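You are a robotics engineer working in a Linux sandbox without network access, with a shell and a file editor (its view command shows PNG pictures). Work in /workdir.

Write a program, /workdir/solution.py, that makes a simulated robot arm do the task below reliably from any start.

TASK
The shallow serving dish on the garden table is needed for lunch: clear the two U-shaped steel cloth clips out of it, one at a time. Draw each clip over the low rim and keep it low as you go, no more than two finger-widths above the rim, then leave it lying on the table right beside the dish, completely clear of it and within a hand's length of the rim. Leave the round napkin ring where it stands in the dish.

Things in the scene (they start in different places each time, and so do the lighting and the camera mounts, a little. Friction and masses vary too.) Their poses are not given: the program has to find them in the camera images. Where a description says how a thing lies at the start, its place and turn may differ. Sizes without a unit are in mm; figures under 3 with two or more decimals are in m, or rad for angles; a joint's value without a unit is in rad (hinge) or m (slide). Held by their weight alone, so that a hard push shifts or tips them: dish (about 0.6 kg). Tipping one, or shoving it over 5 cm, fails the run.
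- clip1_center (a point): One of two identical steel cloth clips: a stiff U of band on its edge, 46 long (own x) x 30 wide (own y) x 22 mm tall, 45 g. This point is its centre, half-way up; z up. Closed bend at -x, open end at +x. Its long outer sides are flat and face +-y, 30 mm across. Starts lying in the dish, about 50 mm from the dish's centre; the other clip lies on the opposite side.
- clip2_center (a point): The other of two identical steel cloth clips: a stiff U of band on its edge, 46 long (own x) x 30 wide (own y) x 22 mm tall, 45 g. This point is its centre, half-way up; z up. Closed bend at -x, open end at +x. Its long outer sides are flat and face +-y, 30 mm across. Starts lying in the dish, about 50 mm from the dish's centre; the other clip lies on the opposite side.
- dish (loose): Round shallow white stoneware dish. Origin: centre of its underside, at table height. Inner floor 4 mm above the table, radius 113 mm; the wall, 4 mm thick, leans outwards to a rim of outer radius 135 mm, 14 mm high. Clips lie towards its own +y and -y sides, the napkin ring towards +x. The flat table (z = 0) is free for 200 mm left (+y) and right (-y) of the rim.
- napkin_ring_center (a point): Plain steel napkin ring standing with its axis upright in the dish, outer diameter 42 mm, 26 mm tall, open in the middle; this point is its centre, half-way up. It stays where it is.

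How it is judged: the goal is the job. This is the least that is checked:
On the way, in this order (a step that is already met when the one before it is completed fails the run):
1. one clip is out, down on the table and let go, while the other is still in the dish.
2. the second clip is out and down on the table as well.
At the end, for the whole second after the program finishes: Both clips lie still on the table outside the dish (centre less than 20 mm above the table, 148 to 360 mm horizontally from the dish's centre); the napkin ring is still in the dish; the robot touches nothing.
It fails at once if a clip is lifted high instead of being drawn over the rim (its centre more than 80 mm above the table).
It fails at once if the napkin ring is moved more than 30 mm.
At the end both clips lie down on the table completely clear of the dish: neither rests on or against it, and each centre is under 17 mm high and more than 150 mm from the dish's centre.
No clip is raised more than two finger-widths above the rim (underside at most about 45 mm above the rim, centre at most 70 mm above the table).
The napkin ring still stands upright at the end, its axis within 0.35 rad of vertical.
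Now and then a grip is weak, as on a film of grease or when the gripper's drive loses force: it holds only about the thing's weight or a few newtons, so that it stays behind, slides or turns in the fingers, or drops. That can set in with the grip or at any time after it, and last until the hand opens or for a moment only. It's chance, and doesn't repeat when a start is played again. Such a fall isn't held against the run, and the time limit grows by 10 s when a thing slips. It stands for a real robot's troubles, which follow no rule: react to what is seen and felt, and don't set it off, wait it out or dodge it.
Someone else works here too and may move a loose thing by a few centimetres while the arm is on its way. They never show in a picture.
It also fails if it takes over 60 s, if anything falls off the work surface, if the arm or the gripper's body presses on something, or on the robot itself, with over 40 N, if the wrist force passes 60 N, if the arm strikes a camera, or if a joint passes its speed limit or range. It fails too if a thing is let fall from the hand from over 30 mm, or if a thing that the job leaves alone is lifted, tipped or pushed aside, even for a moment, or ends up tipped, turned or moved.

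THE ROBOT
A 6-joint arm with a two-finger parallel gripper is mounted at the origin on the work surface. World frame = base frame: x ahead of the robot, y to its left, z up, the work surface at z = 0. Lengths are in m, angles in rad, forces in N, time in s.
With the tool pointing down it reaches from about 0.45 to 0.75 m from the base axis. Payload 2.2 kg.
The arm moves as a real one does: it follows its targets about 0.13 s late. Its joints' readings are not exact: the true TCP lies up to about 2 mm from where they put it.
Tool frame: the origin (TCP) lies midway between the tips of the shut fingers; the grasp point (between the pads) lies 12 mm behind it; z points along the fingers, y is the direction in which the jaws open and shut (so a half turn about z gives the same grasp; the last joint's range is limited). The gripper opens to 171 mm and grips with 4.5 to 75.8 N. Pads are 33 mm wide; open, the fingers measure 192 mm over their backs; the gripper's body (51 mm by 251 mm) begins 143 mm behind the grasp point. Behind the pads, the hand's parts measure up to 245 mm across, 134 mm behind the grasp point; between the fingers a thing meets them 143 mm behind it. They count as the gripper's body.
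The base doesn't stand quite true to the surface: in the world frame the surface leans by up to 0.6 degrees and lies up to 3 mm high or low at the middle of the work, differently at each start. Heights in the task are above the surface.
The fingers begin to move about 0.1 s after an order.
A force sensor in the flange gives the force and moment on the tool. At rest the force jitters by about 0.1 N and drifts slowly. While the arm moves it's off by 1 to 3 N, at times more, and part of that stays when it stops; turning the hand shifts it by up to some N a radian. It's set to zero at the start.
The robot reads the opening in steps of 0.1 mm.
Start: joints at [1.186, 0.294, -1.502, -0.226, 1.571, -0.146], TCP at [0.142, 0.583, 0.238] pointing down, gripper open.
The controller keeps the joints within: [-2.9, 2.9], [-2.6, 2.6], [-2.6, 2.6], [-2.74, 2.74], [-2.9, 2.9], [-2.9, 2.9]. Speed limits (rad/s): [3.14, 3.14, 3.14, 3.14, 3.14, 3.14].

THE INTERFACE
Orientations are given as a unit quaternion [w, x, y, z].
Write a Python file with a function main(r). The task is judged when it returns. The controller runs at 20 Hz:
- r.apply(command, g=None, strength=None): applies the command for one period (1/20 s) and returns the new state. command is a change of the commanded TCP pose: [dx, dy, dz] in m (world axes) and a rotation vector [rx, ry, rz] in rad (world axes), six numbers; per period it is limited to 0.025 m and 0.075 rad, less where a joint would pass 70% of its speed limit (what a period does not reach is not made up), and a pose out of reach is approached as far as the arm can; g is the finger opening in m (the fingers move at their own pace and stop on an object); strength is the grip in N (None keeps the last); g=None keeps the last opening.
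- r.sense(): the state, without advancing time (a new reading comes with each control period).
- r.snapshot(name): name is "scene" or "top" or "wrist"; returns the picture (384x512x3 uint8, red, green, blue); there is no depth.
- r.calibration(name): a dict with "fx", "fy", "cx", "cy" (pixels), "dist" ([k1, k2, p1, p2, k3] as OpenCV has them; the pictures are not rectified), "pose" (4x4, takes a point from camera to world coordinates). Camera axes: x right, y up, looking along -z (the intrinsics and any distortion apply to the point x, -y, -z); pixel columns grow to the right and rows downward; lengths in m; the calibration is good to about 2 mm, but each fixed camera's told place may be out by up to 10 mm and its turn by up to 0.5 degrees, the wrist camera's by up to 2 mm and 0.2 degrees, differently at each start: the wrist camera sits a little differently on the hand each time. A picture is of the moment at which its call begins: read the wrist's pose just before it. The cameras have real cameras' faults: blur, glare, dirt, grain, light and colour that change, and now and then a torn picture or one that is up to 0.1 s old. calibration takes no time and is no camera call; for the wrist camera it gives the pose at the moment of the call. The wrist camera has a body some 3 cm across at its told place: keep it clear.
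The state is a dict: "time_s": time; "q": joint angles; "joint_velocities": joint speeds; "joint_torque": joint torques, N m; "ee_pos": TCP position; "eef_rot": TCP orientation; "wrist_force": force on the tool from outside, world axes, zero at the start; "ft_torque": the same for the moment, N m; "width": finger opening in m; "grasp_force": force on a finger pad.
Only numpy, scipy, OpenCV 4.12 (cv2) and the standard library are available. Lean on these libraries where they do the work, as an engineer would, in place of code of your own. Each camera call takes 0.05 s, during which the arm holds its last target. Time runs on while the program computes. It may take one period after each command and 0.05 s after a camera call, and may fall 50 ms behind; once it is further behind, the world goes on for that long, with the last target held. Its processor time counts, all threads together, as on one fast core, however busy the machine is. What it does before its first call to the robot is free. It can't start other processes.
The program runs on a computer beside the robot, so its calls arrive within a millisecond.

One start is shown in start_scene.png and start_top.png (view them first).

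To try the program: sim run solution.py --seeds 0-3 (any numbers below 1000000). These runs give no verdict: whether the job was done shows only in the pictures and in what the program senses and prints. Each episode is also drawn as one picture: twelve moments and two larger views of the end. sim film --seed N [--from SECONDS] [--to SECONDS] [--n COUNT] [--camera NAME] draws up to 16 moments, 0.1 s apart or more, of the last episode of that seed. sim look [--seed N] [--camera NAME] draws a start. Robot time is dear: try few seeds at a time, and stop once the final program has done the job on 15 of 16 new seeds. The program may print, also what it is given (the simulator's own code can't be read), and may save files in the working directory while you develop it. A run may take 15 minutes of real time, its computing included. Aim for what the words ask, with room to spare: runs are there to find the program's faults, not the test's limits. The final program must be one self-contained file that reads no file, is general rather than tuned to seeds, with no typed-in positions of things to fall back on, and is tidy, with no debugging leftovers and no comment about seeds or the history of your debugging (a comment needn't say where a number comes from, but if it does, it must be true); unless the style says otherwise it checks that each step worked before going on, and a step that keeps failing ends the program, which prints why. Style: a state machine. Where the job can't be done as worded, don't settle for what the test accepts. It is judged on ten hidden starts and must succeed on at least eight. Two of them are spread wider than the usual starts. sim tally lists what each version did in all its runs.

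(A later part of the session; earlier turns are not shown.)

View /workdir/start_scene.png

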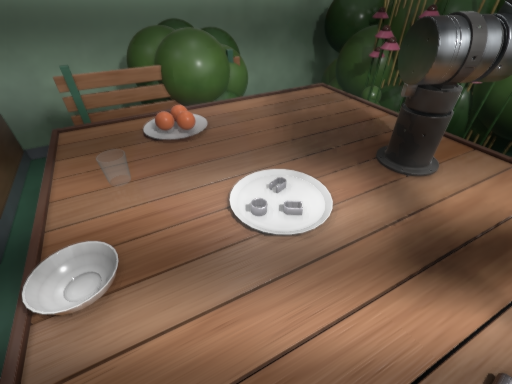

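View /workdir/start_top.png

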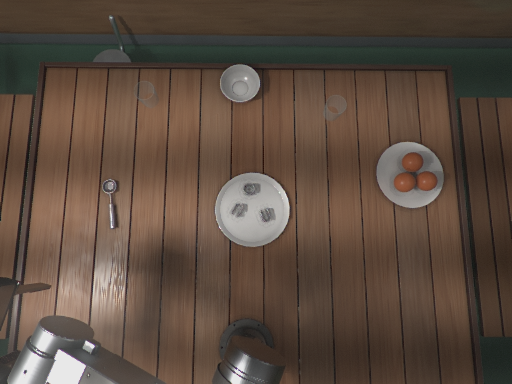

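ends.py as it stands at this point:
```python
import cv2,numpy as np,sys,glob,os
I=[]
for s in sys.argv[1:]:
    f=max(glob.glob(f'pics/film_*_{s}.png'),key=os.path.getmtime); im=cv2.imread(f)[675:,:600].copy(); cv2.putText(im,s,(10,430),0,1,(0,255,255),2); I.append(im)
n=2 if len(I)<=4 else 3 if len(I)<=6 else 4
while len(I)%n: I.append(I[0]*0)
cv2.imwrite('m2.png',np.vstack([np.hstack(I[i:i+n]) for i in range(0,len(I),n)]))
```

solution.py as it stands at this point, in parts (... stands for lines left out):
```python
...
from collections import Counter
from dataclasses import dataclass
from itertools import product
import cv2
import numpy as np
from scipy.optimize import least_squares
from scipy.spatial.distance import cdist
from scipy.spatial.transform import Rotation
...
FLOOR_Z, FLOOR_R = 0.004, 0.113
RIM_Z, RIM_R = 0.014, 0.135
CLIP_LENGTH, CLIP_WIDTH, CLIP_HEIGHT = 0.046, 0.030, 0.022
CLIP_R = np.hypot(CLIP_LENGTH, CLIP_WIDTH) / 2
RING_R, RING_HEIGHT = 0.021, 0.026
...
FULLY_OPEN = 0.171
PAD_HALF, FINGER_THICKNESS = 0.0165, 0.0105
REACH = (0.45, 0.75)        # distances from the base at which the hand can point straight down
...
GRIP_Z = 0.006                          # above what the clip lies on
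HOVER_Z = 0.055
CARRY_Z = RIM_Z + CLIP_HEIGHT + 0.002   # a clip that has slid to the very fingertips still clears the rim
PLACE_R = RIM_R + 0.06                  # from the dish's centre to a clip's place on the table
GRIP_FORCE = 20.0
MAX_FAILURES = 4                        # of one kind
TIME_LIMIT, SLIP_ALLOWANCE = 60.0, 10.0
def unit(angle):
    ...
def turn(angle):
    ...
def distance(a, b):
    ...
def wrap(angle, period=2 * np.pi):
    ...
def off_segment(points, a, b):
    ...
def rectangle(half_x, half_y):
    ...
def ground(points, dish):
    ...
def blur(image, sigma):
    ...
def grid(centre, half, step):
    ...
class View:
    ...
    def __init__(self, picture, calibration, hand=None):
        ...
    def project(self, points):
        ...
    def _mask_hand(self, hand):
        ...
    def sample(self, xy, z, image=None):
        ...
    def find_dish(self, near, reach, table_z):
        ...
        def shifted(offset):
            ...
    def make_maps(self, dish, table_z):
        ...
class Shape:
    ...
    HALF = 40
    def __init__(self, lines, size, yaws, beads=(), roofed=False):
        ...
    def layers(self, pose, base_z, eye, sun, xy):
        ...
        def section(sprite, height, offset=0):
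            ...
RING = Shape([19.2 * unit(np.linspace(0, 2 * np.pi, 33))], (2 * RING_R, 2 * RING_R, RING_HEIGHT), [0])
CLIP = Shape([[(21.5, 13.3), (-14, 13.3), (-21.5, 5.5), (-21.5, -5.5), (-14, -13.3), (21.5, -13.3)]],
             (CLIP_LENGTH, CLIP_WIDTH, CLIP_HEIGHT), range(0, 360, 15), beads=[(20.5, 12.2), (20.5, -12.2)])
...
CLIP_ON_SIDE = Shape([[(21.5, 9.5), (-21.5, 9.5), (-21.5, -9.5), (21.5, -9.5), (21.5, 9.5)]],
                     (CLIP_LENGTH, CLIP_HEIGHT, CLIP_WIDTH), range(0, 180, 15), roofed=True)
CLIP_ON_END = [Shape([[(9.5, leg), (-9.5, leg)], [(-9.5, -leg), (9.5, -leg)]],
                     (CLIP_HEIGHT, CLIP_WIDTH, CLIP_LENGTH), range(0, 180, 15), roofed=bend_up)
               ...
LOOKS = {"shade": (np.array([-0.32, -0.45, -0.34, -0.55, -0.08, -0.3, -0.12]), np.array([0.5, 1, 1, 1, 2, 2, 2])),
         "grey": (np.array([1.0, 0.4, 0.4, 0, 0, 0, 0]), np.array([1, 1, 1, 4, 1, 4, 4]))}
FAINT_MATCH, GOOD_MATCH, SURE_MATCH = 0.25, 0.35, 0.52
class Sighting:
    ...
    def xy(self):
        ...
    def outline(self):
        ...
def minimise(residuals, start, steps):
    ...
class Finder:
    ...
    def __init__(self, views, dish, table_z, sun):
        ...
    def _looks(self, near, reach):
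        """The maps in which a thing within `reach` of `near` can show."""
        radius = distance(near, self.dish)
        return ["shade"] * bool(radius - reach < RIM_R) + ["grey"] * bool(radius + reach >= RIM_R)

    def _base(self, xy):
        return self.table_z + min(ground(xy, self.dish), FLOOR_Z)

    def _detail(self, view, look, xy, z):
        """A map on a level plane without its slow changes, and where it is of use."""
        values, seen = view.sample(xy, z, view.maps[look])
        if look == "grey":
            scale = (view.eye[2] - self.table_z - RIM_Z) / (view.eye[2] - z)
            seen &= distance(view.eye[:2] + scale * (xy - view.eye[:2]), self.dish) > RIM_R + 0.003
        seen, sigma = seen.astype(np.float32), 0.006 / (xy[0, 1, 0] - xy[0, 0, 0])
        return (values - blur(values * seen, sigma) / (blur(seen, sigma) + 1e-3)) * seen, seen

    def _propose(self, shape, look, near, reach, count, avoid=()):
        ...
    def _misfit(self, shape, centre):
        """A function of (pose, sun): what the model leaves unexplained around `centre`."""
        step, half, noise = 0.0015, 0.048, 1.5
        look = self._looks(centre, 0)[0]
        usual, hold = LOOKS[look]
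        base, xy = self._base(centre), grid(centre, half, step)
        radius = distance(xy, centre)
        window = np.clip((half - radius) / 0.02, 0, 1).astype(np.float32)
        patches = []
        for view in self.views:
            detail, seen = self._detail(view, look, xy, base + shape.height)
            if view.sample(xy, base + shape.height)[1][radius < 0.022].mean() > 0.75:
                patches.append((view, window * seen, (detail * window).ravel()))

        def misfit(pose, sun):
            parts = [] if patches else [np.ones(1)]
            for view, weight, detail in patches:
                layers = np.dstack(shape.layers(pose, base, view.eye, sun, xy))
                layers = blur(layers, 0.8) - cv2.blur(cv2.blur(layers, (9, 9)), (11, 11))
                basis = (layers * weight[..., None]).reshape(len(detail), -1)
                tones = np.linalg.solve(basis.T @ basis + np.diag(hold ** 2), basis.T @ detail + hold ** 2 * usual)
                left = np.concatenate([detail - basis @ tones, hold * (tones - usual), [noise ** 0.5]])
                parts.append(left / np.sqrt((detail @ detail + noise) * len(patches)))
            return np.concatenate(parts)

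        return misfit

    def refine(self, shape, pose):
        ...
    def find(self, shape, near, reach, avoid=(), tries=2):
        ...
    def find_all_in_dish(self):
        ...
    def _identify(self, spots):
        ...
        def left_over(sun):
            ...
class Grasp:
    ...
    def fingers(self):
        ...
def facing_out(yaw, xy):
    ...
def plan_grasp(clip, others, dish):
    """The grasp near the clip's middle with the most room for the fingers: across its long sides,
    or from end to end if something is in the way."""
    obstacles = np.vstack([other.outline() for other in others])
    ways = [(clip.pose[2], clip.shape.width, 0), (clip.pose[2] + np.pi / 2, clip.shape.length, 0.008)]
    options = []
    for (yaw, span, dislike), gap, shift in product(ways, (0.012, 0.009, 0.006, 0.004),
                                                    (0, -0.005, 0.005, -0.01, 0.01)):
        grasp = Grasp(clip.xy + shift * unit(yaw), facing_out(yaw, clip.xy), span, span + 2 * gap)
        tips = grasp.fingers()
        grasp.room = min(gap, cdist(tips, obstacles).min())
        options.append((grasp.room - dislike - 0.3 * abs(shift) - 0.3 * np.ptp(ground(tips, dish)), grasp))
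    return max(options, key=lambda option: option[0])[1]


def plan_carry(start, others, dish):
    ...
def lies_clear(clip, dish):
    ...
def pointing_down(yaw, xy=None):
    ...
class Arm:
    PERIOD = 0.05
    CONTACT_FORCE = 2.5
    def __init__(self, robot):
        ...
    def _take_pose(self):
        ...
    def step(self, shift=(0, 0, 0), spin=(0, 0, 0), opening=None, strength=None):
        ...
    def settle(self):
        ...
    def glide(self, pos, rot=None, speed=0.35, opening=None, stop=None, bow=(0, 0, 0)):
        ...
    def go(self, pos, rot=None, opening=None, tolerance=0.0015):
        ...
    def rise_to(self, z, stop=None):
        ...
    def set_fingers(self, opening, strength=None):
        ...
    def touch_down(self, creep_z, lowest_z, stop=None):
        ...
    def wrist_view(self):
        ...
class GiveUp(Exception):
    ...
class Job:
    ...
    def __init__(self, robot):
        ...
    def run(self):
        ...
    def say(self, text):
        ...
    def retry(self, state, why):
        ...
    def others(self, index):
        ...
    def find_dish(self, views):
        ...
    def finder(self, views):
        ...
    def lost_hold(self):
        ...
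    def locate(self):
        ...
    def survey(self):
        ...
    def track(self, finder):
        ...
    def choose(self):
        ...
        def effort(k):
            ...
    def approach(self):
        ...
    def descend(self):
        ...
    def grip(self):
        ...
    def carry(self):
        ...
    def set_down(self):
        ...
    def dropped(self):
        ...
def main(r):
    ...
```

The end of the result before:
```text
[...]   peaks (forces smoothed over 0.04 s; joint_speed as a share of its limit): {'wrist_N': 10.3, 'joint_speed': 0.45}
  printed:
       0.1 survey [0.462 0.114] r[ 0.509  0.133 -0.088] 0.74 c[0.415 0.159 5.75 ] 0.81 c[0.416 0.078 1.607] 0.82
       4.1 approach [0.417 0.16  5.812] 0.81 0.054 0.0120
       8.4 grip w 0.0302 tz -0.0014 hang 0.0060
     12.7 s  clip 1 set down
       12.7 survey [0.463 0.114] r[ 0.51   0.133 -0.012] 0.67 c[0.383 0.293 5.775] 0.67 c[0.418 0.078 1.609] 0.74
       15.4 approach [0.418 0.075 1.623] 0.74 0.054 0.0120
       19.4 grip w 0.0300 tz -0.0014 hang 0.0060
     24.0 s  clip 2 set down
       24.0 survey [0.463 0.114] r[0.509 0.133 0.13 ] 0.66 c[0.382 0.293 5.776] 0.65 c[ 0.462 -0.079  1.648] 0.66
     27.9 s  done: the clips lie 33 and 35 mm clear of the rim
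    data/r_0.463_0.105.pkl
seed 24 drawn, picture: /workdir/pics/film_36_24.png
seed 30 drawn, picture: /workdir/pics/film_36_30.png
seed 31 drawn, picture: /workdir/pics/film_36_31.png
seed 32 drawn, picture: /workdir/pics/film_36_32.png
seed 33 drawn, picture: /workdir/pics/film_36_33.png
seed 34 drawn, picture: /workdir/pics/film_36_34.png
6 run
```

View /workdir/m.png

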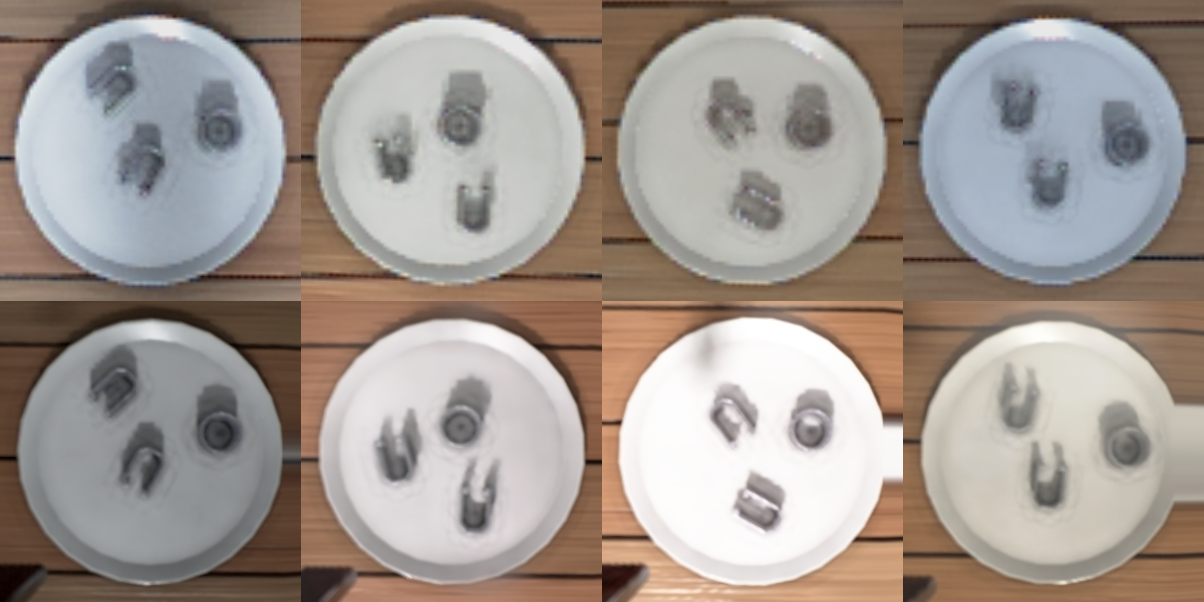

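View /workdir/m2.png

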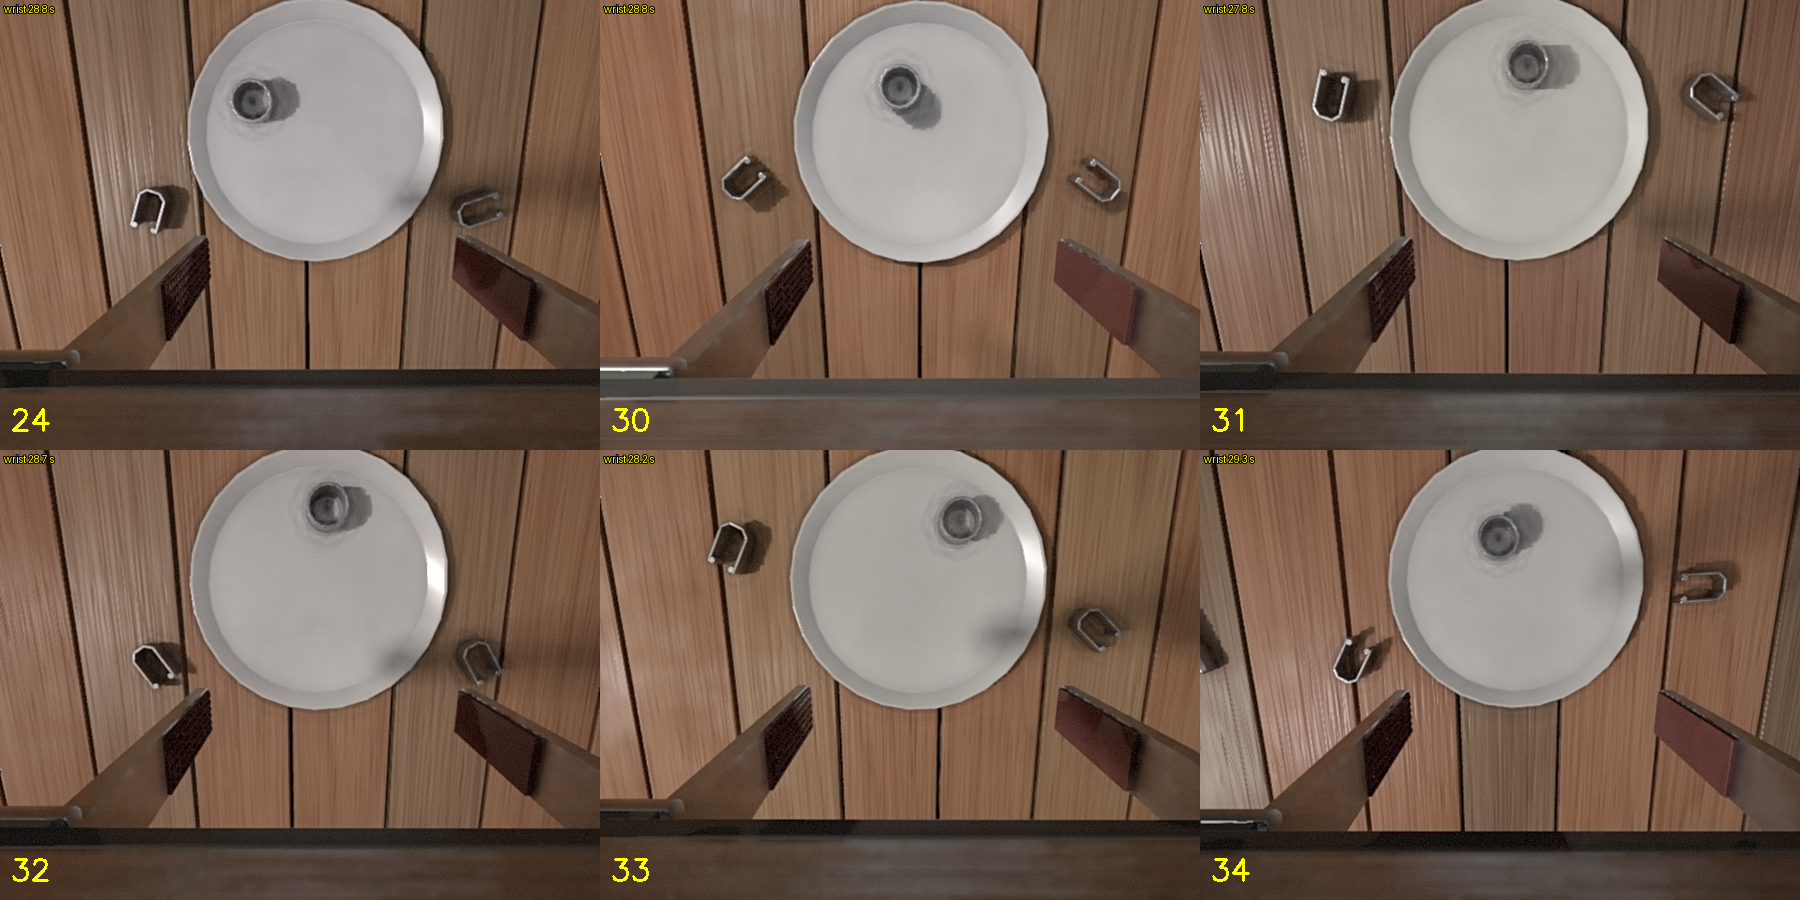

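```bash
cd /workdir; python3 - <<'E'
s=open('solution.py').read()
def rep(a,b):
    global s
    assert s.count(a)==1,a
    s=s.replace(a,b)
rep('''            detail, seen = self._detail(view, look, xy, base + shape.height)
            if view.sample(xy, base + shape.height)[1][radius < 0.022].mean() > 0.75:
                patches.append((view, window * seen, (detail * window).ravel()))
''','''            detail, seen = self._detail(view, look, xy, base + shape.height)
            patches.append((view, window * seen, (detail * window).ravel()))
''')
rep('''        radius = distance(xy, centre)
        window = np.clip((half - radius) / 0.02, 0, 1).astype(np.float32)
        patches = []
        for view in self.views:
''','''        window = np.clip((half - distance(xy, centre)) / 0.02, 0, 1).astype(np.float32)
        patches = []
        for view in self.views_of(centre):
''')
rep('''    def _detail(self''','''    def views_of(self, xy):
        """The views in which a thing at xy is mostly in sight."""
        return [view for view in self.views
                if view.sample(grid(xy, 0.02, 0.004), self._base(xy) + CLIP_HEIGHT)[1].mean() > 0.75]

    def _detail(self''')
rep('''                continue
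            shapes =''','''                continue
            if k - 1 != self.target and not finder.views_of(old.xy):    # untouched, and behind a finger
                found[k] = old
                continue
            shapes =''')
open('solution.py','w').write(s)
E
cat > hook3.py <<'E'
_pd=pointing_down
def pointing_down(yaw,xy=None):
    if xy is None: return _pd(yaw)
    return _pd(yaw,xy*(1-.065/np.hypot(*xy)))
_ch=Job.choose
def choose(J):
    o=_ch(J)
    if not hasattr(J,'did'): J.did=1; J.clips[J.target].pose+=(.022,-.022,.4); J.ring.pose+=(-.02,.02,0)
    return o
Job.choose=choose
E
(cat solution.py; sed "/#HOOK#/r hook3.py" tail.py) > dev.py; sim run dev.py --seeds 34
(sed 's/clip.shape.length, 0.008)/clip.shape.length, -0.008)/' solution.py; cat tail.py) > dev.py; sim run dev.py --seeds 30; python3 ends.py 34 30; cat solution.py
```

View /workdir/m2.png

```text
seed 34: ran (32.47 s, 1.72 s of it while the program computed)
  peaks (forces smoothed over 0.04 s; joint_speed as a share of its limit): {'wrist_N': 6.93, 'joint_speed': 0.42}
  printed:
       0.1 survey [0.462 0.114] r[ 0.509  0.133 -0.088] 0.74 c[0.415 0.159 5.75 ] 0.81 c[0.416 0.078 1.607] 0.82
      5.0 s  the clip is not where it was seen
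       4.1 approach [0.437 0.137 6.15 ] 0.81 None
       5.2 survey [0.462 0.114] r[ 0.509  0.133 -0.03 ] 0.74 c[0.415 0.159 5.761] 0.79 c[0.416 0.078 1.596] 0.81
       7.7 approach [0.417 0.16  5.782] 0.79 0.054 0.0120
       12.0 grip w 0.0305 tz -0.0022 hang 0.0060
     16.3 s  clip 1 set down
       16.3 survey [0.462 0.114] r[0.51  0.133 0.199] 0.62 c[0.383 0.294 5.766] 0.64 c[0.418 0.077 1.605] 0.70
       19.2 approach [0.416 0.075 1.576] 0.70 0.054 0.0120
       23.0 grip w 0.0305 tz -0.0022 hang 0.0129
     27.4 s  clip 2 set down
       27.4 survey [0.462 0.114] r[ 0.509  0.133 -0.014] 0.70 c[0.383 0.294 5.779] 0.60 c[ 0.462 -0.08   1.588] 0.69
     31.1 s  done: the clips lie 34 and 36 mm clear of the rim
    data/r_0.463_0.105.pkl
seed 34 drawn, picture: /workdir/pics/film_37_34.png
1 run
seed 30: ran (34.25 s, 1.1 s of it while the program computed)
  peaks (forces smoothed over 0.04 s; joint_speed as a share of its limit): {'wrist_N': 11.81, 'joint_speed': 0.4}
  printed:
       0.1 survey [ 0.467 -0.057] r[ 0.52  -0.034  0.031] 0.75 c[ 0.451 -0.115  0.933] 0.71 c[ 0.441 -0.02   5.413] 0.72
       4.3 approach [ 0.45  -0.115  0.856] 0.71 0.070 0.0120
       8.4 grip w 0.0464 tz -0.0004 hang 0.0060
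     12.7 s  clip 1 set down
       12.7 survey [ 0.467 -0.056] r[ 0.519 -0.034  0.129] 0.73 c[ 0.428 -0.247  0.92 ] 0.73 c[ 0.441 -0.02   5.418] 0.67
       15.8 approach [ 0.442 -0.021  5.396] 0.67 0.070 0.0120
       18.9 grip w 0.0458 tz -0.0004 hang 0.0060
     19.9 s  clip 2 slipped from the fingers
       19.9 survey [ 0.466 -0.056] r[ 0.52  -0.034 -0.007] 0.74 c[ 0.429 -0.246  0.922] 0.72 c[ 0.437 -0.018  5.408] 0.74
       22.7 approach [ 0.438 -0.019  5.411] 0.74 0.070 0.0120
       25.8 grip w 0.0458 tz -0.0004 hang 0.0060
     29.9 s  clip 2 set down
       29.9 survey [ 0.466 -0.056] r[ 0.521 -0.034 -0.044] 0.66 c[ 0.429 -0.246  0.929] 0.73 c[0.464 0.14  5.437] 0.61
     32.8 s  done: the clips lie 31 and 34 mm clear of the rim
    data/r_0.461_-0.061.pkl
seed 30 drawn, picture: /workdir/pics/film_38_30.png
1 run
"""Clear two steel cloth clips out of a shallow dish and lay them on the table beside it.

The top camera finds the dish. The wrist camera finds the clips and the napkin ring by fitting
drawn models (band, walls, shadow) to its pictures. Heights are found by touch. The job itself is
the state machine in Job. Lengths are in m, angles in rad, forces in N.
"""
from collections import Counter
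from dataclasses import dataclass
from itertools import product

import cv2
import numpy as np
from scipy.optimize import least_squares
from scipy.spatial.distance import cdist
from scipy.spatial.transform import Rotation

cv2.setNumThreads(1)

# The things.
FLOOR_Z, FLOOR_R = 0.004, 0.113
RIM_Z, RIM_R = 0.014, 0.135
CLIP_LENGTH, CLIP_WIDTH, CLIP_HEIGHT = 0.046, 0.030, 0.022
CLIP_R = np.hypot(CLIP_LENGTH, CLIP_WIDTH) / 2
RING_R, RING_HEIGHT = 0.021, 0.026

# The hand.
FULLY_OPEN = 0.171
PAD_HALF, FINGER_THICKNESS = 0.0165, 0.0105
REACH = (0.45, 0.75)        # distances from the base at which the hand can point straight down

# The job. Heights are of the fingertips above the table.
GRIP_Z = 0.006                          # above what the clip lies on
HOVER_Z = 0.055
CARRY_Z = RIM_Z + CLIP_HEIGHT + 0.002   # a clip that has slid to the very fingertips still clears the rim
PLACE_R = RIM_R + 0.06                  # from the dish's centre to a clip's place on the table
GRIP_FORCE = 20.0
MAX_FAILURES = 4                        # of one kind
TIME_LIMIT, SLIP_ALLOWANCE = 60.0, 10.0


def unit(angle):
    return np.stack([np.cos(angle), np.sin(angle)], -1)


def turn(angle):
    return np.array([unit(angle), unit(angle + np.pi / 2)]).T


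def distance(a, b):
    return np.linalg.norm(np.subtract(a, b), axis=-1)


def wrap(angle, period=2 * np.pi):
    return (angle + period / 2) % period - period / 2


def off_segment(points, a, b):
    """Distance of points from the straight piece from a to b."""
    along = np.clip((points - a) @ (b - a) / ((b - a) @ (b - a) + 1e-12), 0, 1)
    return distance(points, a + along[..., None] * (b - a))


def rectangle(half_x, half_y):
    """Points along the edge of a rectangle about the origin."""
    edge = [(u, v) for u, v in product(np.linspace(-1, 1, 9), repeat=2) if max(abs(u), abs(v)) == 1]
    return np.array(edge) * (half_x, half_y)


def ground(points, dish):
    """Height above the table of whatever is underfoot: dish floor, dish wall or table."""
    return np.interp(distance(points, dish), [FLOOR_R, RIM_R - 0.004, RIM_R + 0.002, RIM_R + 0.003],
                     [FLOOR_Z, RIM_Z, RIM_Z, 0.0])


# ---------------------------------------------------------------------------------------------
# Pictures
# ---------------------------------------------------------------------------------------------

def blur(image, sigma):
    return cv2.GaussianBlur(image, (0, 0), sigma, borderType=cv2.BORDER_REPLICATE)


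def grid(centre, half, step):
    """World x, y of a square of pixels; columns run along x and rows along y."""
    ticks = np.arange(-round(half / step), round(half / step) + 1) * step
    return np.stack(np.meshgrid(centre[0] + ticks, centre[1] + ticks), -1)


class View:
    """A picture with its calibration. `hand` is the robot's state, for a wrist picture."""

    def __init__(self, picture, calibration, hand=None):
        self.picture = picture.astype(np.float32)
        self.cal = calibration
        self.pose = np.asarray(calibration["pose"])
        self.eye = self.pose[:3, 3]
        self.maps = {}
        self.free = np.ones(picture.shape[:2], np.float32)     # 0 where the hand is in the way
        if hand is not None:
            self._mask_hand(hand)

    def project(self, points):
        p = (points - self.eye) @ self.pose[:3, :3]
        x, y = p[..., 0] / -p[..., 2], p[..., 1] / p[..., 2]
        k1, k2, p1, p2, k3 = self.cal["dist"]
        r2 = np.minimum(x * x + y * y, 1.5)
        radial = 1 + r2 * (k1 + r2 * (k2 + r2 * k3))
        u = x * radial + 2 * p1 * x * y + p2 * (r2 + 2 * x * x)
        v = y * radial + 2 * p2 * x * y + p1 * (r2 + 2 * y * y)
        return np.stack([self.cal["fx"] * u + self.cal["cx"],
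                         self.cal["fy"] * v + self.cal["cy"]], -1).astype(np.float32)

    def _mask_hand(self, hand):
        rot = Rotation.from_quat(hand["eef_rot"], scalar_first=True)
        inner = hand["width"] / 2 - 0.002
        parts = [[(x, side * (inner + y), z) for x in (-0.019, 0.019)
                  for z, thick in ((0.003, 0.012), (-0.15, 0.020)) for y in (0, thick)]
                 for side in (-1, 1)]
        parts.append(list(product((-0.026, 0.027), (-0.08, 0.06), (-0.153, -0.16))))
        for corners in parts:
            pixels = self.project(rot.apply(corners) + hand["ee_pos"]).astype(np.int32)
            cv2.fillConvexPoly(self.free, cv2.convexHull(pixels), 0)
        self.free[pixels[:, 1].min():] = 0

    def sample(self, xy, z, image=None):
        """The picture at an array of world points of height z, and where they are in sight."""
        pixels = self.project(np.dstack([xy, np.full(xy.shape[:2], z)]))
        image = self.picture if image is None else image
        return (cv2.remap(image, pixels, None, cv2.INTER_LINEAR, borderMode=cv2.BORDER_REPLICATE),
                cv2.remap(self.free, pixels, None, cv2.INTER_LINEAR) > 0.99)

    def find_dish(self, near, reach, table_z):
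        """Centre of the white circle of the dish's size within `reach` of `near`, or None."""
        white = np.log(self.picture[..., 2] + 10)
        z, step, pad = table_z + RIM_Z, 0.003, 50
        xy = grid(near, reach + pad * step, step)
        plan, seen = self.sample(xy, z, white)
        plan[~seen] = np.nan
        spokes = unit(np.linspace(0, 2 * np.pi, 48, endpoint=False))
        size = len(plan) - 2 * pad

        def shifted(offset):
            col, row = pad + np.round(offset / step).astype(int)
            return plan[row:row + size, col:col + size]

        votes = sum(np.nan_to_num(np.clip(shifted(s * (RIM_R - 0.006)) - shifted(s * (RIM_R + 0.006)),
                                          -0.4, 0.4)) for s in spokes)
        centre = xy[pad:-pad, pad:-pad].reshape(-1, 2)[blur(votes, 1).argmax()]

        radii = RIM_R + np.arange(-0.014, 0.0141, 0.0005)
        profiles, seen = self.sample(centre + spokes[:, None] * radii[:, None], z, white)
        drop = profiles[:, :-8] - profiles[:, 8:]
        edge = (centre + spokes * radii[4 + drop.argmax(1), None])[seen.all(1) & (drop.max(1) > 0.1)]
        if len(edge) < 14:
            return None
        fit = least_squares(lambda p: np.r_[distance(edge, p[:2]) - p[2], 0.5 * (p[2] - RIM_R)],
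                            [*centre, RIM_R], loss="soft_l1", f_scale=0.001)
        if np.sum(np.abs(fit.fun) < 0.003) < 14 or abs(fit.x[2] - RIM_R) > 0.007:
            return None
        return fit.x[:2]

    def make_maps(self, dish, table_z):
        """Make two one-channel pictures. In "shade", steel and shadows are dark on an even ground,
        wood being lifted to the dish's brightness. In "grey", steel is bright and wood is dark,
        whether it is in shadow or not."""
        xy = grid(dish, 0.22, 0.005)
        colours, seen = self.sample(xy, table_z)
        radius = distance(xy, dish)
        on_dish = seen & (radius < RIM_R - 0.005)
        china = np.percentile(colours[on_dish], 65, axis=0) if on_dish.any() else np.full(3, 200.0)
        wood = np.median(colours[seen & (radius > RIM_R + 0.02)], axis=0) / china
        red, green, blue = cv2.split(self.picture / china.astype(np.float32))
        gain = (1 - wood[:2].mean()) / max(wood[0] - wood[2], 0.1)
        warmth = np.maximum(blur(red - blue, 0.8) - 0.02, 0)
        wood_blue = min(wood[2] / wood[0], 0.8)
        self.maps = {"shade": np.log((red + green) / 2 + gain * warmth + 0.1).astype(np.float32),
                     "grey": ((blue - wood_blue * red) / (1 - wood_blue) / (red + 0.08)).astype(np.float32)}


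# ---------------------------------------------------------------------------------------------
# Finding the steel things
# ---------------------------------------------------------------------------------------------

class Shape:
    """Upright walls of steel along `lines` (mm), drawn in their own frame at 1 mm a pixel."""
    HALF = 40

    def __init__(self, lines, size, yaws, beads=(), roofed=False):
        self.length, self.width, self.height = size
        self.yaws = np.radians(yaws)
        lines, mm = [np.array(line, float) for line in lines], grid((0, 0), self.HALF, 1)
        off_line = np.min([off_segment(mm, a, b) for line in lines for a, b in zip(line, line[1:])]
                          + [np.maximum(distance(mm, bead) - 1.3, 0) for bead in beads], axis=0)
        self.inside = cv2.fillPoly(np.zeros(mm.shape[:2], np.float32),
                                   [np.round(np.vstack(lines) + self.HALF).astype(np.int32)], 1)
        self.band = np.clip(1.85 - off_line, 0, 1).astype(np.float32)
        self.top = np.maximum(self.band, self.inside * roofed)
        self.foot = np.exp(-0.5 * ((off_line - 3.7) / 2.3) ** 2).astype(np.float32)

    def layers(self, pose, base_z, eye, sun, xy):
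        """The parts of the thing at pose (x, y, yaw), as seen from `eye` on the pixels `xy` of the
        plane of its top. `sun` is the shadow's offset per unit of height."""
        to_own = turn(-pose[2]) * 1000
        step = xy[0, 1, 0] - xy[0, 0, 0]

        def section(sprite, height, offset=0):
            scale = (eye[2] - base_z - height) / (eye[2] - base_z - self.height)
            corner = eye[:2] + scale * (xy[0, 0] - eye[:2]) - pose[:2] - offset
            return cv2.warpAffine(sprite, np.column_stack([to_own * scale * step, to_own @ corner + self.HALF]),
                                  xy.shape[:2], flags=cv2.INTER_LINEAR | cv2.WARP_INVERSE_MAP)

        top = section(self.top, self.height)
        steel = np.maximum.reduce([top] + [section(self.band, h) for h in np.arange(0, self.height, 0.005)])
        shadow = np.maximum.reduce([section(self.top, 0, sun * self.height * k / 11) for k in range(12)])
        inner_wall = (steel - top) * section(self.inside, self.height)
        floor, inside, foot = 1 - steel, section(self.inside, 0), section(self.foot, 0)
        return [top, inner_wall, steel - top - inner_wall, floor * blur(shadow, 0.0018 / step),
                floor * inside, floor * foot * inside, floor * foot * (1 - inside)]


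RING = Shape([19.2 * unit(np.linspace(0, 2 * np.pi, 33))], (2 * RING_R, 2 * RING_R, RING_HEIGHT), [0])
CLIP = Shape([[(21.5, 13.3), (-14, 13.3), (-21.5, 5.5), (-21.5, -5.5), (-14, -13.3), (21.5, -13.3)]],
             (CLIP_LENGTH, CLIP_WIDTH, CLIP_HEIGHT), range(0, 360, 15), beads=[(20.5, 12.2), (20.5, -12.2)])
# How a clip may come to rest after a fall.
CLIP_ON_SIDE = Shape([[(21.5, 9.5), (-21.5, 9.5), (-21.5, -9.5), (21.5, -9.5), (21.5, 9.5)]],
                     (CLIP_LENGTH, CLIP_HEIGHT, CLIP_WIDTH), range(0, 180, 15), roofed=True)
CLIP_ON_END = [Shape([[(9.5, leg), (-9.5, leg)], [(-9.5, -leg), (9.5, -leg)]],
                     (CLIP_HEIGHT, CLIP_WIDTH, CLIP_LENGTH), range(0, 180, 15), roofed=bend_up)
               for leg, bend_up in ((13.3, False), (11, True))]

# For each map of a View: the usual brightness of each of Shape.layers against the ground,
# and how firmly a fit is held to it.
LOOKS = {"shade": (np.array([-0.32, -0.45, -0.34, -0.55, -0.08, -0.3, -0.12]), np.array([0.5, 1, 1, 1, 2, 2, 2])),
         "grey": (np.array([1.0, 0.4, 0.4, 0, 0, 0, 0]), np.array([1, 1, 1, 4, 1, 4, 4]))}
FAINT_MATCH, GOOD_MATCH, SURE_MATCH = 0.25, 0.35, 0.52


@dataclass(eq=False)
class Sighting:
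    shape: Shape
    pose: np.ndarray    # x, y, yaw
    match: float        # share of the picture's local contrast that the model explains

    @property
    def xy(self):
        return self.pose[:2]

    def outline(self):
        """Points along the edge of its footprint."""
        if self.shape is RING:
            return self.xy + RING_R * unit(np.linspace(0, 2 * np.pi, 24))
        return self.xy + rectangle(self.shape.length / 2, self.shape.width / 2) @ turn(self.pose[2]).T


def minimise(residuals, start, steps):
    """Least squares with finite differences of size `steps`: the best values and 1 - the misfit."""
    fit = least_squares(lambda u: residuals(start + (u - 100) * steps), np.full(len(start), 100.0),
                        diff_step=0.01, method="trf", x_scale=0.05, max_nfev=5, ftol=0.01)
    return start + (fit.x - 100) * steps, 1 - 2 * fit.cost


class Finder:
    """Fits Shapes to wrist views: by their shade in the dish, by their greyness on the table."""
< truncated lines 303-539 >
...0, 1, int(np.ceil(duration / self.PERIOD)) + 1)
        done = u * u * (3 - 2 * u)
        for share, swell in zip(np.diff(done), np.diff(4 * done * (1 - done))):
            self.step(shift * share + np.multiply(bow, swell), spin * share, opening)
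            if stop and stop():
                return False
        return True

    def go(self, pos, rot=None, opening=None, tolerance=0.0015):
        """Move there, curving around the base, and come to rest. False if the arm could not get there."""
        for _ in range(3):
            middle = (pos + self.pos)[:2] / 2
            outward = (np.hypot(*pos[:2]) + np.hypot(*self.pos[:2])) / 2 / np.hypot(*middle) - 1
            self.glide(pos, rot, speed=0.45, opening=opening, bow=np.append(outward * middle, 0))
            self.settle()
            if distance(self.pos, pos) < tolerance:
                return True
        return False

    def rise_to(self, z, stop=None):
        return self.glide(np.append(self.pos[:2], max(z, self.pos[2])), speed=0.15, stop=stop)

    def set_fingers(self, opening, strength=None):
        """Order an opening and wait until the fingers have reached it or stopped on something."""
        widths = []
        while len(widths) < 40:
            self.step(opening=opening, strength=strength)
            widths.append(self.state["width"])
            if abs(widths[-1] - opening) < 0.001 or (len(widths) > 5 and np.ptp(widths[-3:]) < 0.0003):
                break
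        return widths[-1]

    def touch_down(self, creep_z, lowest_z, stop=None):
        """Go straight down, slowly below `creep_z`, until something bears against the hand.
        Returns the height of the touch, or None if there was none down to `lowest_z` or `stop()`."""
        forces = [self.state["wrist_force"][2]] * 3
        while self.state["ee_pos"][2] > lowest_z + 0.0005 and len(forces) < 140:
            speed = 0.03 if self.pos[2] > creep_z else 0.008
            self.step((0, 0, max(-speed * self.PERIOD, lowest_z - self.pos[2])))
            forces.append(self.state["wrist_force"][2])
            if forces[-1] - np.median(forces[-12:-1]) > self.CONTACT_FORCE:
                height = self.state["ee_pos"][2]
                self.step((0, 0, height + 0.001 - self.pos[2]))
                return height
            if stop and stop():
                break
        return None

    def wrist_view(self):
        self.state = self.robot.sense()
        calibration = self.robot.calibration("wrist")
        return View(self.robot.snapshot("wrist"), calibration, self.state)


# ---------------------------------------------------------------------------------------------
# The job
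# ---------------------------------------------------------------------------------------------

class GiveUp(Exception):
    """A step keeps failing."""


class Job:
    """Each state is a method that does one step, checks it, and returns the next state.

    locate -> survey -> choose -> approach -> descend -> grip -> carry -> set_down -> survey ...
    Any step that fails leads back to survey. The job ends in choose, when both clips lie clear.
    """

    def __init__(self, robot):
        self.robot, self.arm = robot, Arm(robot)
        self.failures = Counter()
        self.time_limit = TIME_LIMIT
        self.table_z, self.table_touched = 0.0, False
        self.dish = self.sun = self.ring = None
        self.clips = []
        self.target = self.grasp = None     # index of the clip being moved, and how it is taken
        self.hang = None                    # how far the clip reaches below the fingertips

    def run(self):
        state = self.locate
        try:
            while state:
                if self.arm.state["time_s"] > self.time_limit:
                    raise GiveUp(f"out of time before step '{state.__name__}'")
                state = state()
        except GiveUp as reason:
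            self.say(f"giving up: {reason}")

    def say(self, text):
        print(f"{self.arm.state['time_s']:5.1f} s  {text}")

    def retry(self, state, why):
        """Note a failure of the running step and name the state to go on with."""
        self.say(why)
        self.failures[why] += 1
        if self.failures[why] >= MAX_FAILURES:
            raise GiveUp(f"{why}, {MAX_FAILURES} times")
        return state

    def others(self, index):
        return [self.ring, self.clips[1 - index]]

    def find_dish(self, views):
        """Bring the dish's place up to date. Returns the views that show it there."""
        found = [(view, view.find_dish(self.dish, 0.07, self.table_z)) for view in views]
        found = [(view, centre) for view, centre in found if centre is not None]
        if found:
            self.dish = found[-1][1]
        return [view for view, centre in found if distance(centre, self.dish) < 0.008]

    def finder(self, views):
        for view in views:
            view.make_maps(self.dish, self.table_z)
        return Finder(views, self.dish, self.table_z, self.sun)

    def lost_hold(self):
        return self.arm.state["width"] < CLIP_HEIGHT - 0.005

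    # --- states ---

    def locate(self):
        """Find the dish, roughly, with the top camera."""
        view = View(self.robot.snapshot("top"), self.robot.calibration("top"))
        self.dish = view.find_dish(np.array([np.mean(REACH), 0]), 0.36, self.table_z)
        if self.dish is None:
            return self.retry(self.locate, "no dish in the top picture")
        return self.survey

    def survey(self):
        """Find everything from two views: a wide one, and a close one of the clip last handled."""
        self.arm.rise_to(self.table_z + HOVER_Z)
        aside = 0.015 * (-1) ** sum(self.failures.values())
        focus = self.dish if self.target is None else 0.75 * self.clips[self.target].xy + 0.25 * self.dish
        stands = [(focus + (-0.045, -0.02 - aside), 0.09, 0.40), (self.dish + (-0.085, -0.02 + aside), 0.16, 0.36)]
        views = []
        for xy, height, nearest in stands if self.arm.pos[2] < 0.12 else stands[::-1]:
            xy = xy * max(1, nearest / np.hypot(*xy))
            self.arm.go(np.append(xy, height), pointing_down(0), FULLY_OPEN, tolerance=0.03)
            views.append(self.arm.wrist_view())
        views = self.find_dish(views)
        if not views:
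            return self.retry(self.survey, "no dish in the wrist pictures")

        finder = self.finder(views)
        if self.ring is None:
            ring, *clips = finder.find_all_in_dish()
        else:
            ring, clips = self.track(finder)
        if min(thing.match for thing in (ring, *clips)) < GOOD_MATCH:
            return self.retry(self.survey, "the ring or a clip was not seen clearly")
        self.sun, self.ring, self.clips = finder.sun, ring, clips
        return self.choose

    def track(self, finder):
        """Find the ring and the clips again: where they were, or else further and further around."""
        things = [self.ring, *self.clips]
        found = [finder.refine(thing.shape, thing.pose) for thing in things]
        for k, old in enumerate(things):
            if old.match > 0 and found[k].match > np.clip(old.match - 0.1, GOOD_MATCH, SURE_MATCH):
                continue
            if k - 1 != self.target and not finder.views_of(old.xy):    # untouched, and behind a finger
                found[k] = old
                continue
            shapes = [RING] if old.shape is RING else [CLIP, CLIP_ON_SIDE, *CLIP_ON_END]
            avoid = [other.xy for other in found if other is not found[k] and other.match > GOOD_MATCH]
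            for reach in (0.06, 0.12):
                found[k] = max([found[k]] + [finder.find(shape, old.xy, reach, avoid) for shape in shapes],
                               key=lambda s: s.match)
                if found[k].match > GOOD_MATCH:
                    break
        return found[0], found[1:]

    def choose(self):
        """Finish, or pick the next clip: one that is half-way out, else the easier one."""
        waiting = [k for k, clip in enumerate(self.clips) if not lies_clear(clip, self.dish)]
        if not waiting:
            gaps = [round(1000 * (distance(clip.outline(), self.dish).min() - RIM_R)) for clip in self.clips]
            self.say(f"done: the clips lie {gaps[0]} and {gaps[1]} mm clear of the rim")
            return None

        def effort(k):
            clip, others = self.clips[k], self.others(k)
            half_out = distance(clip.xy, self.dish) > FLOOR_R
            return (not half_out,
                    plan_carry(clip.xy, others, self.dish)[0] - 30 * plan_grasp(clip, others, self.dish).room)

        self.target = min(waiting, key=effort)
        return self.approach

    def approach(self):
        """Hover over the clip, and see that it still lies between the fingers."""
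        arm, clip = self.arm, self.clips[self.target]
        grasp = plan_grasp(clip, self.others(self.target), self.dish)
        if not arm.go(np.append(grasp.xy, self.table_z + HOVER_Z), pointing_down(grasp.yaw, grasp.xy),
                      grasp.span + 0.03, tolerance=0.004):
            return self.retry(self.survey, "the hand could not get over the clip")
        views = [arm.wrist_view() for _ in range(2)]
        finder = self.finder(self.find_dish(views)[-1:] or views)

        others = self.others(self.target)
        seen = finder.find(clip.shape, clip.xy, 0.04, [other.xy for other in others])
        if (seen.match < FAINT_MATCH or distance(seen.xy, clip.xy) > 0.01
                or abs(wrap(seen.pose[2] - clip.pose[2], np.pi)) > 0.3):
            return self.retry(self.survey, "the clip is not where it was seen")
        if seen.match > GOOD_MATCH:
            clip.pose = seen.pose
        for other, third in (others, others[::-1]):
            if distance(other.xy, clip.xy) < 0.13:
                seen = finder.find(other.shape, other.xy, 0.05, [clip.xy, third.xy], tries=1)
                if seen.match > SURE_MATCH:
                    other.pose = seen.pose

        self.grasp = plan_grasp(clip, others, self.dish)
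        self.grasp.yaw = grasp.yaw + wrap(self.grasp.yaw - grasp.yaw, np.pi)
        if self.grasp.room < 0.002:
            return self.retry(self.survey, "no room for the fingers beside the clip")
        return self.descend

    def descend(self):
        """Lower the fingers on both sides of the clip. Until the table's height is known, and near the
        dish's wall, they go down to a light touch and then back off."""
        arm, grasp = self.arm, self.grasp
        rot = pointing_down(grasp.yaw, grasp.xy)
        if not arm.go(np.append(grasp.xy, self.table_z + CARRY_Z + 0.004), rot, grasp.opening):
            return self.retry(self.survey, "the hand could not line up with the clip")
        tips = grasp.fingers()
        normal = rot.apply((0, 0, 1))
        underfoot = ground(tips, self.dish)
        expected = self.table_z + np.max(underfoot + (tips - grasp.xy) @ normal[:2] / normal[2])
        level = np.ptp(underfoot) < 0.001
        if level and self.table_touched:
            touch = arm.touch_down(expected, expected + GRIP_Z)
            landed = touch is None
        else:
            touch = arm.touch_down(expected + (0.005 if self.table_touched else 0.008), expected - 0.012)
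            landed = touch is not None and touch < expected + 0.011
        if not landed:
            self.table_touched = False
            return self.retry(self.survey, "the fingers did not come down beside the clip")
        if level and not self.table_touched:
            self.table_z, self.table_touched = self.table_z + touch - expected, True
        base = self.table_z + FLOOR_Z * (distance(grasp.xy, self.dish) < RIM_R)
        standing = self.clips[self.target].shape in CLIP_ON_END
        height = max(arm.pos[2] + 0.001 * (touch is not None), base + (0.016 if standing else GRIP_Z))
        self.hang = height - base
        arm.rise_to(height)
        return self.grip

    def grip(self):
        """Close the fingers. Their opening must match the clip; one that leans on the dish's wall
        may be held from corner to corner."""
        clip = self.clips[self.target]
        leaning = distance(clip.xy, self.dish) > FLOOR_R - CLIP_R
        span = max(self.grasp.span, CLIP_WIDTH)
        widest = np.hypot(span, CLIP_HEIGHT) if leaning else span
        if self.arm.set_fingers(0.0, GRIP_FORCE) > widest + 0.003 or self.lost_hold():
            self.arm.set_fingers(self.grasp.opening)
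            clip.match = 0
            return self.retry(self.survey, "the fingers did not close on the clip's sides")
        return self.carry

    def carry(self):
        """Draw the clip just over the rim to its place beside the dish."""
        arm, height = self.arm, self.table_z + CARRY_Z
        _, way = plan_carry(arm.pos[:2], self.others(self.target), self.dish)
        if not (arm.rise_to(height, self.lost_hold)
                and all(arm.glide(np.append(xy, height), speed=0.16, stop=self.lost_hold) for xy in way)):
            return self.dropped
        arm.settle()
        if self.lost_hold():
            return self.dropped
        self.find_dish([arm.wrist_view()])
        if distance(arm.pos[:2], self.dish) < PLACE_R - 0.015:
            return self.retry(self.carry, "the clip is not yet far enough from the dish")
        return self.set_down

    def set_down(self):
        """Lower the clip until it bears on the table or the fingertips nearly do, and let go.
        One that was standing on end is first leaned over until it is past its balance."""
        arm, clip = self.arm, self.clips[self.target]
        creep_z = self.table_z + self.hang + 0.003
        if clip.shape in CLIP_ON_END:
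            pitches = [arm.rot * Rotation.from_euler("y", angle) for angle in (-0.7, 0.7)]
            arm.go(arm.pos, min(pitches, key=lambda rot: rot.apply((0, 0, 1))[:2] @ arm.pos[:2]))
            creep_z += 0.005
            clip.match = 0
        arm.touch_down(creep_z, self.table_z + 0.0025, self.lost_hold)
        if self.lost_hold():
            return self.dropped
        arm.set_fingers(arm.state["width"] + 0.02)
        clip.pose[:2] = arm.pos[:2]
        self.say(f"clip {self.target + 1} set down")
        return self.survey

    def dropped(self):
        """The clip has left the fingers: look for it around where that happened."""
        arm, clip = self.arm, self.clips[self.target]
        clip.pose[:2], clip.match = arm.state["ee_pos"][:2], 0
        self.time_limit += SLIP_ALLOWANCE
        if arm.set_fingers(0.0) > 0.002:    # still caught by some part: put it down before opening
            clip.pose[:2] = arm.pos[:2]
            arm.touch_down(arm.pos[2] - 0.008, self.table_z + FLOOR_Z)
            arm.set_fingers(self.grasp.opening)
        return self.retry(self.survey, f"clip {self.target + 1} slipped from the fingers")


def main(r):
    Job(r).run()
```

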